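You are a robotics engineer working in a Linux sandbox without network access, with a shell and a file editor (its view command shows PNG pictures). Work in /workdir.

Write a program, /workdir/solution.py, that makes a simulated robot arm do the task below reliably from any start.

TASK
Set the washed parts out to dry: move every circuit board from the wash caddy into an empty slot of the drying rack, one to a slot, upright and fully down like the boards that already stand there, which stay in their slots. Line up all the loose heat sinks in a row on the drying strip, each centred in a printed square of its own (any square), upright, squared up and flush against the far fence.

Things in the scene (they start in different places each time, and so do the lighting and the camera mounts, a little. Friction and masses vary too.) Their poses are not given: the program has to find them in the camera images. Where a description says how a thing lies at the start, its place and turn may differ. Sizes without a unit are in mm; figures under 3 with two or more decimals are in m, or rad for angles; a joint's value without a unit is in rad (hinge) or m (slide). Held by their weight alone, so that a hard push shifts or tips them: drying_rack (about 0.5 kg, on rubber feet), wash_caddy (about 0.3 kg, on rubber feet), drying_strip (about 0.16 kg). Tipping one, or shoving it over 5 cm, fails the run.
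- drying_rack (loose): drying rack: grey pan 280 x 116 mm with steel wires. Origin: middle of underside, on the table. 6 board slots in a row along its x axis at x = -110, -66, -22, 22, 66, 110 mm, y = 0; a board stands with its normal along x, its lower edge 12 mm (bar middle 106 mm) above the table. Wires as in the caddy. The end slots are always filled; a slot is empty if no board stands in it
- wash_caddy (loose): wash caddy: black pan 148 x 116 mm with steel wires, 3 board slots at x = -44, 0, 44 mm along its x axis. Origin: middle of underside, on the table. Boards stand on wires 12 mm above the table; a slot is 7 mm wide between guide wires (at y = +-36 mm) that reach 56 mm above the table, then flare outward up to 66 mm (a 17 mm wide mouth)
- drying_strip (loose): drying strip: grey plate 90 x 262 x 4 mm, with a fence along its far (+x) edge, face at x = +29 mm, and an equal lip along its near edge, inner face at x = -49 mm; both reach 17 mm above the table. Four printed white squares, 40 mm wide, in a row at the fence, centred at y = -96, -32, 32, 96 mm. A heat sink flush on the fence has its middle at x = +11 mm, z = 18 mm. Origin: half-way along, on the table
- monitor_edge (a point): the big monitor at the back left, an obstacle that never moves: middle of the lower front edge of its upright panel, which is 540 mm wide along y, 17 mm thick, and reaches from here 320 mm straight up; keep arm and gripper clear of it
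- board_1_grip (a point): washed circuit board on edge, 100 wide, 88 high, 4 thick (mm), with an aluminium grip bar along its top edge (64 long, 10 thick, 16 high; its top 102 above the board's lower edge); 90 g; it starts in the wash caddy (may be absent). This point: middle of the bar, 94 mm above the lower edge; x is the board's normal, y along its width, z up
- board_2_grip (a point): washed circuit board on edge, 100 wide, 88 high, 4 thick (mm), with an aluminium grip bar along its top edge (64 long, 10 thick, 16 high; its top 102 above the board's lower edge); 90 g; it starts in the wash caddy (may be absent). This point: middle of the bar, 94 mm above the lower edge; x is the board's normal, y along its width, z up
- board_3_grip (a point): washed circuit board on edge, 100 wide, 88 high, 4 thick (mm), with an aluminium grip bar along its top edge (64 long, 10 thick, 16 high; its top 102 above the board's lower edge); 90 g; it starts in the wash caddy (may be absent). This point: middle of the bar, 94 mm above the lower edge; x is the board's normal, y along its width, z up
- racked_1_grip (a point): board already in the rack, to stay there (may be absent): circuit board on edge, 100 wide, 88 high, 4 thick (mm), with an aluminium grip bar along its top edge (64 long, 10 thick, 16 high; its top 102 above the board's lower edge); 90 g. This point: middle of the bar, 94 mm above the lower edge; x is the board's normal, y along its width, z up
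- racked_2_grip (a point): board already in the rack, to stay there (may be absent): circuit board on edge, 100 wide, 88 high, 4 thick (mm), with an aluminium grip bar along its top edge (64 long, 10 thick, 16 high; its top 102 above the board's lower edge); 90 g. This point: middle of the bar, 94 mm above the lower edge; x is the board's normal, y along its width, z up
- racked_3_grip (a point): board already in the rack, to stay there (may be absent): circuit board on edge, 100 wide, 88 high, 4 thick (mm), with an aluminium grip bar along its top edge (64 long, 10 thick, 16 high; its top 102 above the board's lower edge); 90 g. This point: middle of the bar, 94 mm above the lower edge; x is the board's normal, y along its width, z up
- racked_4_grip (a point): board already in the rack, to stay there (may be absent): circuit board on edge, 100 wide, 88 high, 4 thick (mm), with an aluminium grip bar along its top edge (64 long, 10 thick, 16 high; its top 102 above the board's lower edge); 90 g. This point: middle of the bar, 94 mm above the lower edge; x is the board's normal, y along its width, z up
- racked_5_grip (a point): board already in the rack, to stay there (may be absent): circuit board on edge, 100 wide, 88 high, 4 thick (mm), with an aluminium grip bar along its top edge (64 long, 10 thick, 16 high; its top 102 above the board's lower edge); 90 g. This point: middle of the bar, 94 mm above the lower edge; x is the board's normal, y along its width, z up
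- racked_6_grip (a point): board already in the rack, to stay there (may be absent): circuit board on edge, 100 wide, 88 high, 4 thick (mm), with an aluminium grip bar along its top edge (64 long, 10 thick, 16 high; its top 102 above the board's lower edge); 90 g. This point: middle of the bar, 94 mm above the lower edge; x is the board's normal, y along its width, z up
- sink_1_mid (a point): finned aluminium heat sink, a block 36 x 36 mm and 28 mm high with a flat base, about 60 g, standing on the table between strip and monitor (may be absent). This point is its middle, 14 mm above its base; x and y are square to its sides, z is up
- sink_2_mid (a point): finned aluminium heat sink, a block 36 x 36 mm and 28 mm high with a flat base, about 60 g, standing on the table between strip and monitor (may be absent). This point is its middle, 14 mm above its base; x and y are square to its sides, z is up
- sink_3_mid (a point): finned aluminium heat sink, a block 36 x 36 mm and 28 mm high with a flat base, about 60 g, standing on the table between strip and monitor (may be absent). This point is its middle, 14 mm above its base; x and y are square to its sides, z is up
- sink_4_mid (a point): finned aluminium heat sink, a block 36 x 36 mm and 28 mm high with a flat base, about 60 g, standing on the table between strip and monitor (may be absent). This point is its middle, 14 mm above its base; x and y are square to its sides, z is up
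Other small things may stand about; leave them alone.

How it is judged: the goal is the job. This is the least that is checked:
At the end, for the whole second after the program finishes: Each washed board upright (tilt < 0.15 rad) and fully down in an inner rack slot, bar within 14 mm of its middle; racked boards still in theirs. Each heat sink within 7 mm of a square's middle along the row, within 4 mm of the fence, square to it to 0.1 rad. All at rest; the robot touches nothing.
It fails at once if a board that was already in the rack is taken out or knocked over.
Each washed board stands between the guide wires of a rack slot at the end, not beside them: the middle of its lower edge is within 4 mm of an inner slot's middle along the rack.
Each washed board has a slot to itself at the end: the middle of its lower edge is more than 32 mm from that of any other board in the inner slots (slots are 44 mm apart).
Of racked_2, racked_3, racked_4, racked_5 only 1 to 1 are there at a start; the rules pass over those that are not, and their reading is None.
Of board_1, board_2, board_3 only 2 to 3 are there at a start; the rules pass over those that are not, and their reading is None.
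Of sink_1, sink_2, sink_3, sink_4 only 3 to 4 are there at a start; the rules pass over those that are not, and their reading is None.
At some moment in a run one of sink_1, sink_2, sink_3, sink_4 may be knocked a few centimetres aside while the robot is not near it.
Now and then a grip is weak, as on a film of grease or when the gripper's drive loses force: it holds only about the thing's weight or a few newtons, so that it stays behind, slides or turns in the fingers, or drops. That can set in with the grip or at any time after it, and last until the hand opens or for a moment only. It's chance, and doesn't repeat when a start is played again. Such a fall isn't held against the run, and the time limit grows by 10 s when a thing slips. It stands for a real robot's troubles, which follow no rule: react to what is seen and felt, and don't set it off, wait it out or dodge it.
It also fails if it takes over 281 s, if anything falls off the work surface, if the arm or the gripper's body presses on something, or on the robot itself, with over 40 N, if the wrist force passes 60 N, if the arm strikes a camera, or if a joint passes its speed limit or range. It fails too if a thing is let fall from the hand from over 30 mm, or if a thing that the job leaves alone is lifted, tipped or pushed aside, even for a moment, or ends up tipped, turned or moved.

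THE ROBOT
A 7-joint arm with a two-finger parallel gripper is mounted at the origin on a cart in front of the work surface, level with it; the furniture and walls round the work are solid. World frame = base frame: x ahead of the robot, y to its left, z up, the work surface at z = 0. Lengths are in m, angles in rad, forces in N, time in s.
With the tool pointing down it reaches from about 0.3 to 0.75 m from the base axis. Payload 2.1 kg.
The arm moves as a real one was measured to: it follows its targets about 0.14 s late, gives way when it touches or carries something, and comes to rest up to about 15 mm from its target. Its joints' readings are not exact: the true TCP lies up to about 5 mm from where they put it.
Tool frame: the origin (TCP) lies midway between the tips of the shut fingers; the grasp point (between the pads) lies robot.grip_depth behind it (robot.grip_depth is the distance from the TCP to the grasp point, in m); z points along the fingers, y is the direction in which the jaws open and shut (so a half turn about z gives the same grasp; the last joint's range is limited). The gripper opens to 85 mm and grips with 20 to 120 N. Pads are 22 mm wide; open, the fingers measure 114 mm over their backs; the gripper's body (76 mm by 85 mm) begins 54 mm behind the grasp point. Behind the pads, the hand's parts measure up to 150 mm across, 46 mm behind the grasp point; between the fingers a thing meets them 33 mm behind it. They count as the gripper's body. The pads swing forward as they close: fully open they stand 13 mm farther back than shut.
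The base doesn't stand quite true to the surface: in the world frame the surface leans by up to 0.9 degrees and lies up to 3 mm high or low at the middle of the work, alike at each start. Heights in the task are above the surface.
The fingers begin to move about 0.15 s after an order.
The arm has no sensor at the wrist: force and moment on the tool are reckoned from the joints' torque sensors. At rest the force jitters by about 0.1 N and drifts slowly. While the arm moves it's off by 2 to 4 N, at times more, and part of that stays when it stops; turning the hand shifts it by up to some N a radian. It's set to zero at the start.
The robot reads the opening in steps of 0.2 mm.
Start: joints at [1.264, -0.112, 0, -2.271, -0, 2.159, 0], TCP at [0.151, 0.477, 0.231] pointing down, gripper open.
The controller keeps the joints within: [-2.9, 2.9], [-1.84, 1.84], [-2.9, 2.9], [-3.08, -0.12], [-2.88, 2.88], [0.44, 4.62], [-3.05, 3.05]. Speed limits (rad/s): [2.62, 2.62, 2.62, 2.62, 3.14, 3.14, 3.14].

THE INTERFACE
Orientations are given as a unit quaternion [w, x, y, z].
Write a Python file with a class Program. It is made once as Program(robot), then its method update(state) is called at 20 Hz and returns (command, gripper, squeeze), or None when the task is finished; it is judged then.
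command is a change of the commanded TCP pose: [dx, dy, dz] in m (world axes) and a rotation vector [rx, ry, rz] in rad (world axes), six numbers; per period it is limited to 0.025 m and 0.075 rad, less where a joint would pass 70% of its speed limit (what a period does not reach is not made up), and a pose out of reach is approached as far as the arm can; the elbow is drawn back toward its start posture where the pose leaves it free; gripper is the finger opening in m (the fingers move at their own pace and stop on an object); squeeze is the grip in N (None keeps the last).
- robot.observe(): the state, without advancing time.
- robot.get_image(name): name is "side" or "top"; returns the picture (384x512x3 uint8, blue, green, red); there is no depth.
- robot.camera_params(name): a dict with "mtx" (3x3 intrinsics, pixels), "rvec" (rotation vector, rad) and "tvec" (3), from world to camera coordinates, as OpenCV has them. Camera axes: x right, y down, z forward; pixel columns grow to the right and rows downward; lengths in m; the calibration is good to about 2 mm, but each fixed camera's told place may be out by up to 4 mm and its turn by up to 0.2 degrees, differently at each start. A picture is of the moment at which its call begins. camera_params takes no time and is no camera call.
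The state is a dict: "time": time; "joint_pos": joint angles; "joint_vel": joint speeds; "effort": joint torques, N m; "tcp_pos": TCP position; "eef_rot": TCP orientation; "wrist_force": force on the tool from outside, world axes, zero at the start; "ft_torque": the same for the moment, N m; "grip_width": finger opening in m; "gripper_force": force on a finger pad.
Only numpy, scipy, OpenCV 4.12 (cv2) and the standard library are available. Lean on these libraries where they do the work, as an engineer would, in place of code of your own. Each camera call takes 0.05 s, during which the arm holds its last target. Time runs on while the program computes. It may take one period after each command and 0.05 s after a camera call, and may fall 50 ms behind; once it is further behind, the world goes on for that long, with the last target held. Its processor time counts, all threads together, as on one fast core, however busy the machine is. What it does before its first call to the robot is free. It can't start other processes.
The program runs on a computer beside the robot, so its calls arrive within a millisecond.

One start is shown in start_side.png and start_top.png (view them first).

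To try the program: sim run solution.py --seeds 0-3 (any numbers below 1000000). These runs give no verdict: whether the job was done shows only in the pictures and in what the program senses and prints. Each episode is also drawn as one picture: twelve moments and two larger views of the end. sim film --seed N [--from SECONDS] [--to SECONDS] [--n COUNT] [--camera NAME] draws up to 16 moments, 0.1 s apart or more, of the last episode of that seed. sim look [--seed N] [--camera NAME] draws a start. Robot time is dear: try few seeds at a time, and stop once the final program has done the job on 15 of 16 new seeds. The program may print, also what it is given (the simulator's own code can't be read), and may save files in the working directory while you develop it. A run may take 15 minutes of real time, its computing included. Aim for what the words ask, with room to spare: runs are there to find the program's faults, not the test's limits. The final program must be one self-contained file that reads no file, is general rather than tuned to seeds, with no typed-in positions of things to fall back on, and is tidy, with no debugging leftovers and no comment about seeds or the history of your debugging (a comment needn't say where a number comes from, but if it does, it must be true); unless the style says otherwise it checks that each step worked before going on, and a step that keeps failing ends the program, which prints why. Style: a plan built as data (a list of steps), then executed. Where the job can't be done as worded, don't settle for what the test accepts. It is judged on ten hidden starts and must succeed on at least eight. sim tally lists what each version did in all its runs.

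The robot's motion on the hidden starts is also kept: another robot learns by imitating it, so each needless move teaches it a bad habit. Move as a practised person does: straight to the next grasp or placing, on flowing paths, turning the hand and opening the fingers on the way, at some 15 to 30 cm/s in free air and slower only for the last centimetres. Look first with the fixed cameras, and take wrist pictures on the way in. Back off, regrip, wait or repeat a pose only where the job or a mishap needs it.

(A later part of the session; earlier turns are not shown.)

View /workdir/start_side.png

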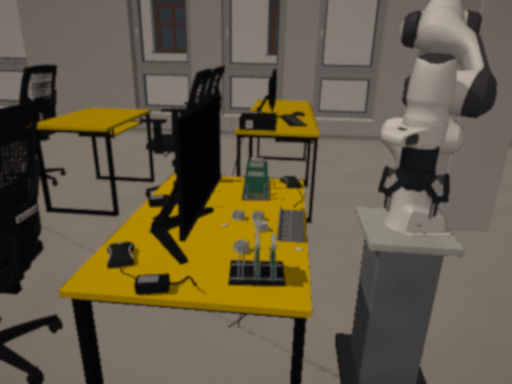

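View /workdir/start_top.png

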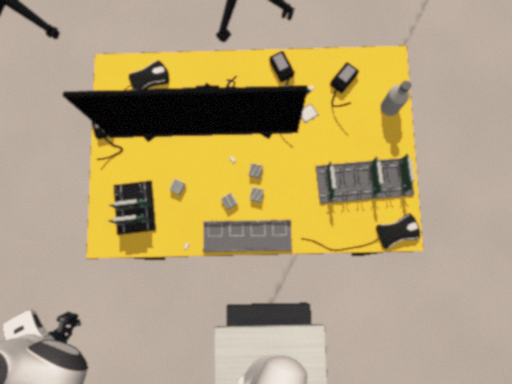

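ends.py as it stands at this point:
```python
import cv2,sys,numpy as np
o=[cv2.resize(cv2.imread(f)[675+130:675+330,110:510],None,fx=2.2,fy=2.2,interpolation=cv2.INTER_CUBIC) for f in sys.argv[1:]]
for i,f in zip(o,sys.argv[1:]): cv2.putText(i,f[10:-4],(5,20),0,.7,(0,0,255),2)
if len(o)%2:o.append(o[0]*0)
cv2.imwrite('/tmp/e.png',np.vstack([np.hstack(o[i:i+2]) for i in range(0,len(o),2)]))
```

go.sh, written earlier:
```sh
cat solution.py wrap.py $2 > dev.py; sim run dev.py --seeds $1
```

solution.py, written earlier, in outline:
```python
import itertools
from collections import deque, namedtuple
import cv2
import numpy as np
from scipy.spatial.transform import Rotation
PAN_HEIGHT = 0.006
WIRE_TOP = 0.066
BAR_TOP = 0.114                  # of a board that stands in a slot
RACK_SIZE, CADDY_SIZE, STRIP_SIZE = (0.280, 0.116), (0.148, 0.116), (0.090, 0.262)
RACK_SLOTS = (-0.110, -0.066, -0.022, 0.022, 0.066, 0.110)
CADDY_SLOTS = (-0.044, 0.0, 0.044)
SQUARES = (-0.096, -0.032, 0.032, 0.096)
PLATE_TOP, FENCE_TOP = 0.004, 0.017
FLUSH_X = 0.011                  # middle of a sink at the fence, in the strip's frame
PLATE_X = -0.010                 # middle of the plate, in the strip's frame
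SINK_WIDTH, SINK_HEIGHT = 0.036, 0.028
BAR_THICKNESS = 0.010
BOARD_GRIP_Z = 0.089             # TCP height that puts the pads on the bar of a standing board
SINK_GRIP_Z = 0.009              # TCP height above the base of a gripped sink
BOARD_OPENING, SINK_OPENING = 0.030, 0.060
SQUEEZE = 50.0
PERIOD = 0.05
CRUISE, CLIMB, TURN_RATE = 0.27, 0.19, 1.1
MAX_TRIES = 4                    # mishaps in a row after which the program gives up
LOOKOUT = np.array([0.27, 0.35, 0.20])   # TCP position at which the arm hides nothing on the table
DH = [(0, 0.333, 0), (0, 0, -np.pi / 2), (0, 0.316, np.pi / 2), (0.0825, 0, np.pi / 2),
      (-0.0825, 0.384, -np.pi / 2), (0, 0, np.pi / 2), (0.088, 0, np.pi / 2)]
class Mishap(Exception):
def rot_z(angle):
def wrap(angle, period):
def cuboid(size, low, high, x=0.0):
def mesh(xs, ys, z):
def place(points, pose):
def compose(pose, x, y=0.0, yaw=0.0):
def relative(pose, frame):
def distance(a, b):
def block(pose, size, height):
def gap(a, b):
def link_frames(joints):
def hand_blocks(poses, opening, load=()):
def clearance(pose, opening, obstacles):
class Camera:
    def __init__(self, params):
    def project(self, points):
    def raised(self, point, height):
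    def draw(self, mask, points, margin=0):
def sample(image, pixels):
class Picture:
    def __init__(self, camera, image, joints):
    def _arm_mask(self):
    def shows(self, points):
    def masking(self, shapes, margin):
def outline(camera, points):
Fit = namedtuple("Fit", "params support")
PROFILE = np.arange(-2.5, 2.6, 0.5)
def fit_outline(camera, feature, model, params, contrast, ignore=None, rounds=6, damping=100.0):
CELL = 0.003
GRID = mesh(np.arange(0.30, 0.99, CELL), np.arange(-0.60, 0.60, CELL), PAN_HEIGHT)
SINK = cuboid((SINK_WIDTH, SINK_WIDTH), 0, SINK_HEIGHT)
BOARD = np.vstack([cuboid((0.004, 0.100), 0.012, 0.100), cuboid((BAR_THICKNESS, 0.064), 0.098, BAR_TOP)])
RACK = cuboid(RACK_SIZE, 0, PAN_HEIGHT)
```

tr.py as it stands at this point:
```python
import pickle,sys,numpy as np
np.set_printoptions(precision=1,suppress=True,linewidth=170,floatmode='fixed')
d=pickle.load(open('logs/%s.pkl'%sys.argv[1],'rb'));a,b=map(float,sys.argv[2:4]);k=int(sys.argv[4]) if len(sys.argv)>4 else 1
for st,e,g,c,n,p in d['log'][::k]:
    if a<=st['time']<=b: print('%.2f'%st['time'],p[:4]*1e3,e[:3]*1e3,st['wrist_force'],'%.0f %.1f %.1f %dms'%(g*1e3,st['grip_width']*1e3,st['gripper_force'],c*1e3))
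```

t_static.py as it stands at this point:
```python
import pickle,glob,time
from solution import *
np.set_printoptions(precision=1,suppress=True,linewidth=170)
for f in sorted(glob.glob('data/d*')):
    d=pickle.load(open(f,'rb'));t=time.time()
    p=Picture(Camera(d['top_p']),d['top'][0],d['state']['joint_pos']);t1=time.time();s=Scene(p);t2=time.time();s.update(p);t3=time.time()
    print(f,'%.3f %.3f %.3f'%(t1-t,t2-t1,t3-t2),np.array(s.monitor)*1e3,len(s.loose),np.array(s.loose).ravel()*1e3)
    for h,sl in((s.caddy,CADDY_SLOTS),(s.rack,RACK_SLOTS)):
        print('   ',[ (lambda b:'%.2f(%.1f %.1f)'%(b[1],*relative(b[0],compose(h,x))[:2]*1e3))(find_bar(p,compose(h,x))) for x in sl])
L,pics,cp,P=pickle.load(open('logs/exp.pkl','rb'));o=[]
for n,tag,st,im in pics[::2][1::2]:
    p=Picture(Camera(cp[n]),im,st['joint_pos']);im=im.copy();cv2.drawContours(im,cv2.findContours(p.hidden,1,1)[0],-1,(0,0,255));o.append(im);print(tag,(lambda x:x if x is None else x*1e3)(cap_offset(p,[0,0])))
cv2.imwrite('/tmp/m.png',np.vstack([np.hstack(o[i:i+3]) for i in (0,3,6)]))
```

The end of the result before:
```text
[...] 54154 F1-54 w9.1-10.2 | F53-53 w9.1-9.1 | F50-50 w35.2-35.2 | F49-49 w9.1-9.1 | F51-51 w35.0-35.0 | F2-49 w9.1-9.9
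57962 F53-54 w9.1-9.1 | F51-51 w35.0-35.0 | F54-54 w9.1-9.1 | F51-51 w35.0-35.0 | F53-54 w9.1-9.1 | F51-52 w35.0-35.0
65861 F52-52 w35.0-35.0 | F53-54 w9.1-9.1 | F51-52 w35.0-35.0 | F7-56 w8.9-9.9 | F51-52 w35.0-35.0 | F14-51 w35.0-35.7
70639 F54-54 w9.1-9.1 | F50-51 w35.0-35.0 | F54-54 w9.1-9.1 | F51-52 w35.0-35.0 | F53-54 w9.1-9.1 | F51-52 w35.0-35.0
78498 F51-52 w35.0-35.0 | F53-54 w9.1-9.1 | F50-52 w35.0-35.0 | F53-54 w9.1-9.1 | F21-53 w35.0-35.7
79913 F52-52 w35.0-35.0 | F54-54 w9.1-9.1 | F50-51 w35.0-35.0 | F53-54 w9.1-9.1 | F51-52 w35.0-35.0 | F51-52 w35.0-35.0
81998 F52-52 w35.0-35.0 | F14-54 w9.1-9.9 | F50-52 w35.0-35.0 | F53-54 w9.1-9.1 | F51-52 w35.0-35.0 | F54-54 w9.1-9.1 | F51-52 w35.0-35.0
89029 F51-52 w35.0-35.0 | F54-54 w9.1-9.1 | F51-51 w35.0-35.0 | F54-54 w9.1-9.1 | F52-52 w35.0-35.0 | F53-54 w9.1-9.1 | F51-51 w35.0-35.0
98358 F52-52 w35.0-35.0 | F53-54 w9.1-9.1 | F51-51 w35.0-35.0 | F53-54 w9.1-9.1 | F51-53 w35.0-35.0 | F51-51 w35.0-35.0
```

```bash
cd /workdir; python3 - <<'E'
import pickle,glob,numpy as np
np.set_printoptions(precision=1,suppress=True,linewidth=170,floatmode='fixed')
Z=np.array([165,155,148,142,137,132,126,118,110,102,96])/1e3;R=[]
for id in '13523 79913 49724 70639 78498 25412 81998'.split():
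    d=pickle.load(open('logs/%s.pkl'%id,'rb'));cur=[]
    for st,e,g,c,n,p in d['log']:
        if g==0 and p[1]<-.1 and p[2]<.2 and st['grip_width']<.015: cur.append([p[2],*(e[:4]*1e3),*st['wrist_force'],st['ft_torque'][0]*10])
        elif cur:
            a=np.array(cur)[::-1];cur=[]
            if a[0,0]<.1: R.append([np.interp(Z,a[:,0],a[:,k]) for k in range(1,9)])
R=np.array(R);R[:,4:]-=R[:,4:,1:2];print(len(R));print(Z*1e3)
for k,n in enumerate('ex ey ez erx fx fy fz tx'.split()):print(n,R[:,k].mean(0),'\n  ',R[:,k].std(0))
E
cat > shots.py <<'E'
import pickle,sys,cv2,numpy as np
d=pickle.load(open('logs/%s.pkl'%sys.argv[1],'rb'));a,b=map(float,sys.argv[2:4]);o=[]
for n,st,im,k,off in d['pics']:
    if a<=st['time']<=b:
        t=cv2.resize(im[110:280,70:440] if n=='top' else im[130:300,70:440],None,fx=2.2,fy=2.2,interpolation=cv2.INTER_CUBIC);cv2.putText(t,'%.1f'%st['time'],(5,20),0,.7,(0,0,255),2);o.append(t)
if len(o)%2:o.append(o[0]*0)
cv2.imwrite('/tmp/m.png',np.vstack([np.hstack(o[i:i+2]) for i in range(0,len(o),2)]))
E
python3 shots.py 54154 22 37; python3 tr.py 54154 39 40 3
```

View /tmp/m.png

```text
17
[165.0 155.0 148.0 142.0 137.0 132.0 126.0 118.0 110.0 102.0  96.0]
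ex [-0.3 -1.6 -2.3 -1.4 -0.7 -0.6 -0.8 -1.0 -1.0 -0.5 -0.3] 
   [2.2 0.8 1.4 0.9 0.5 0.4 0.3 0.6 0.4 0.2 0.2]
ey [4.0 1.8 0.7 0.7 0.5 0.6 0.9 0.8 0.7 0.7 0.7] 
   [1.9 1.2 0.6 0.5 0.6 0.8 0.9 0.8 0.8 0.7 0.8]
ez [ 4.6  2.3 -1.8 -2.1 -1.5 -0.8 -0.4 -0.2 -0.4 -0.4 -0.1] 
   [1.0 1.1 0.4 0.2 0.2 0.2 0.3 0.3 0.3 0.1 0.2]
erx [ 3.0  1.3 -0.9 -2.2 -3.1 -3.0 -2.8 -2.7 -2.3 -2.4 -2.2] 
   [0.9 1.1 1.6 2.1 2.1 2.0 2.5 2.1 2.1 1.9 1.6]
fx [-0.2  0.0  0.1  0.4  0.0  0.0 -0.0  0.0  0.1 -0.0 -0.3] 
   [0.7 0.0 0.9 1.0 0.9 0.9 0.9 1.0 1.1 1.0 1.2]
fy [-0.3  0.0  0.3  0.3 -0.1 -0.8 -0.6 -0.8 -0.8 -1.3 -1.4] 
   [0.7 0.0 0.7 0.8 0.9 1.3 1.3 1.4 1.4 1.6 1.8]
fz [-0.3  0.0  0.9  0.7  0.5  0.7  0.4  0.4  0.6  0.7  0.8] 
   [0.6 0.0 0.5 0.6 0.6 1.0 0.7 0.9 1.0 0.9 0.9]
tx [-0.2  0.0  0.2 -0.2 -1.1 -4.1 -2.6 -4.2 -4.6 -5.1 -5.6] 
   [1.6 0.0 1.2 1.2 1.6 3.7 2.6 4.0 4.1 4.0 4.1]
39.08 [528.8  69.6  13.4 271.0] [-0.9  1.2 -2.3] [ 1.5 -1.3  1.6] 60 60.1 0.0 0ms
39.23 [527.7  70.5   8.3 272.4] [0.2 0.3 0.8] [ 0.6 -2.3  1.4] 0 60.1 0.0 0ms
39.38 [528.3  71.2   8.3 273.1] [-0.4 -0.4  0.7] [ 0.2 -2.5  1.1] 0 46.9 0.0 0ms
39.52 [529.3  70.9   9.2 271.4] [-1.4 -0.1 -0.2] [ 0.3 -2.5  0.0] 0 35.0 50.9 1ms
39.67 [529.1  71.4   9.1 271.4] [-1.2 -0.6 -0.1] [-0.3 -2.4  0.3] 0 35.0 50.9 0ms
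39.83 [529.0  71.7   9.1 271.7] [-1.1 -0.9  1.0] [-0.2 -2.8  0.5] 0 35.0 50.9 0ms
39.98 [529.5  71.7  11.0 275.4] [-1.6 -0.9  5.3] [-0.7 -2.6 -1.1] 0 35.0 50.9 0ms
```

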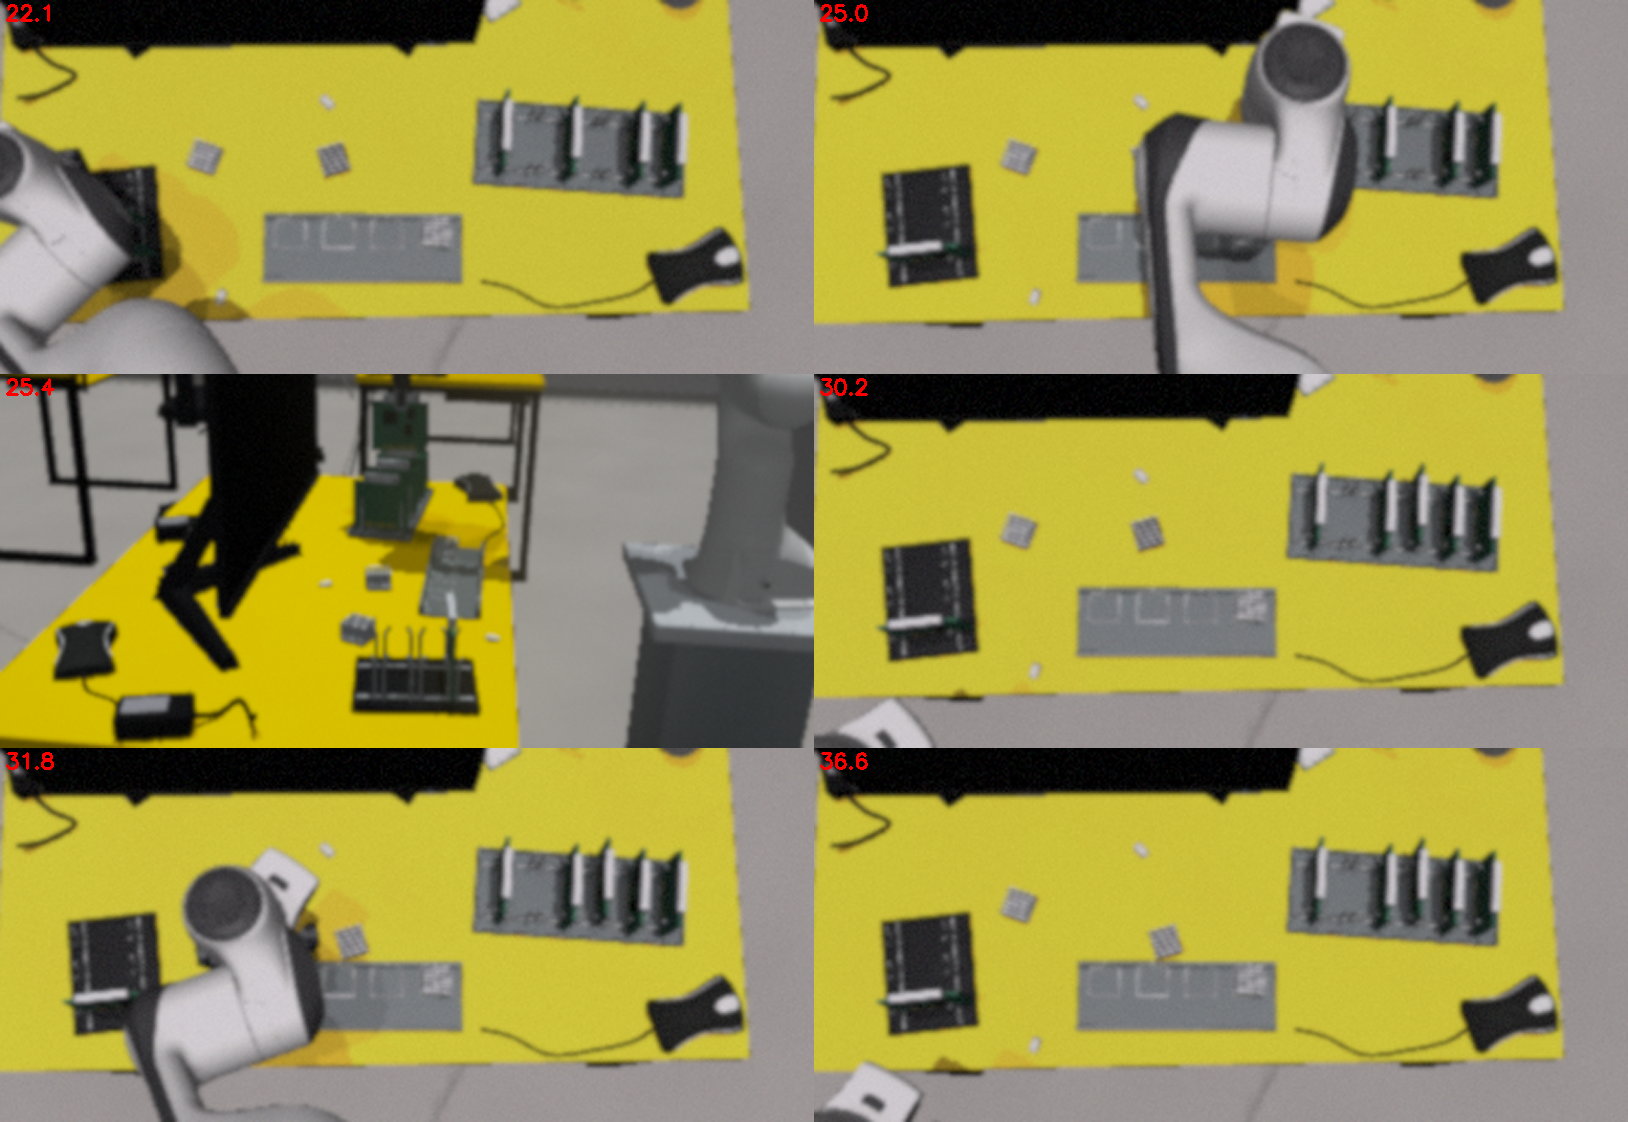

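```bash
cd /workdir; cat > ev.py <<'E'
import pickle,sys
import solution
from solution import *
solution.print=lambda *a:None
rows=[]
for id in sys.argv[1:]:
    d=pickle.load(open('logs/%s.pkl'%id,'rb'));cam=Camera(d['cams']['top'])
    P=[(Picture(cam,im,st['joint_pos']),st) for n,st,im,k,_ in d['pics'] if n=='top'];s=Scene(P[0][0]);r=s.reader;print(id,r.plate,r.metal,r.metal_range)
    V=[p for p,st in P if st['tcp_pos'][1]<-.15 and st['tcp_pos'][2]<.12];o=[]
    for p in (V[0],V[-1],P[-1][0]):
        s._fit_fixtures(p,6);e=r.evidence(p,s.strip);c=sample(p.image,cam.project(place(r.POINTS,s.strip)))
        o.append(cv2.resize(np.hstack([c[::-1,::-1],cv2.cvtColor(e[::-1,::-1]*60+128,8)]),None,fx=1.5,fy=1.5))
    rows.append(np.hstack(o))
cv2.imwrite('/tmp/m.png',np.uint8(np.clip(np.vstack(rows),0,255)))
E
python3 ev.py 13523 79913 49724 54154 70639 78498 25412 81998 98358 89029
cat > drop.py <<'E'

_P2=Program
class Program(_P2):
    def run(s):
        s.survey();p=[x for x in make_plan(s.scene,False) if 'board' in x.action]
        yield from s.pick_board(p[0].target)
        y=.25-.4*(int(s._id)%7)/6;print('drop at',y)
        for _ in s.rack_board(p[1].target):
            if s.arm.pose[1]<y+.05: break
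            yield
        s.opening=.03;yield from s.wait(.3);yield from s.let_go();yield from s.inspect(None);s.picture('side')
E
sh go.sh 0-7 drop.py > out.txt; grep "seed\|log\|drop" out.txt; python3 ends.py $(grep -o "pics/film.*png" out.txt)
```

View /tmp/m.png

View /tmp/e.png

```text
13523 [152.78125 143.40625 144.78125] [151.39062 148.29688 151.00781] [124.06715393 167.72815552]
79913 [152.      150.15625 154.3125 ] [132.05225 128.89209 129.9043 ] [120.32552147 154.88167572]
49724 [144.14844 139.47363 138.9414 ] [117.375    123.30176  126.555664] [108.85115433 134.23046494]
54154 [123.20703 119.92578 116.875  ] [129.0586  126.98047 129.46875] [114.55416565 149.72200317]
70639 [169.1084  168.31348 171.71875] [144.65918 141.52344 141.83594] [124.64023438 161.25627899]
78498 [162.30469 158.9375  163.     ] [134.86816 133.95312 137.47656] [123.21796875 142.77558746]
25412 [143.21875 140.5625  149.3125 ] [166.64062 166.39453 173.01465] [144.82148438 180.05032349]
81998 [115.109375 107.07617  106.71094 ] [136.79736 134.56836 137.23633] [122.67773438 147.86994934]
98358 [133.75293 131.64844 134.375  ] [132.73535 130.96875 132.98438] [120.79296875 150.40006256]
89029 [166.71875 155.69922 160.625  ] [158.92188 154.56055 157.35938] [119.92032623 169.12565613]
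seed 0: ran (10.88 s, 0.08 s of it while the program computed)
    log 65861
    drop at -0.08333333333333331
seed 1: ran (9.17 s, 0.07 s of it while the program computed)
    log 57962
    drop at 0.11666666666666667
seed 2: ran (8.83 s, 0.08 s of it while the program computed)
    log 98358
    drop at 0.18333333333333335
seed 3: ran (9.88 s, 0.08 s of it while the program computed)
    log 89029
    drop at 0.04999999999999996
seed 4: ran (10.97 s, 0.07 s of it while the program computed)
    log 13523
    drop at -0.15000000000000008
seed 5: ran (8.68 s, 0.08 s of it while the program computed)
    log 79913
    drop at 0.18333333333333335
seed 6: ran (9.73 s, 0.08 s of it while the program computed)
    log 49724
    drop at 0.04999999999999996
seed 7: ran (4.88 s, 0.07 s of it while the program computed)
    log 54154
    drop at 0.11666666666666667
seed 0 drawn, picture: /workdir/pics/film_36_0.png
seed 1 drawn, picture: /workdir/pics/film_36_1.png
seed 2 drawn, picture: /workdir/pics/film_36_2.png
seed 3 drawn, picture: /workdir/pics/film_36_3.png
seed 4 drawn, picture: /workdir/pics/film_36_4.png
seed 5 drawn, picture: /workdir/pics/film_36_5.png
seed 6 drawn, picture: /workdir/pics/film_36_6.png
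seed 7 drawn, picture: /workdir/pics/film_36_7.png
```

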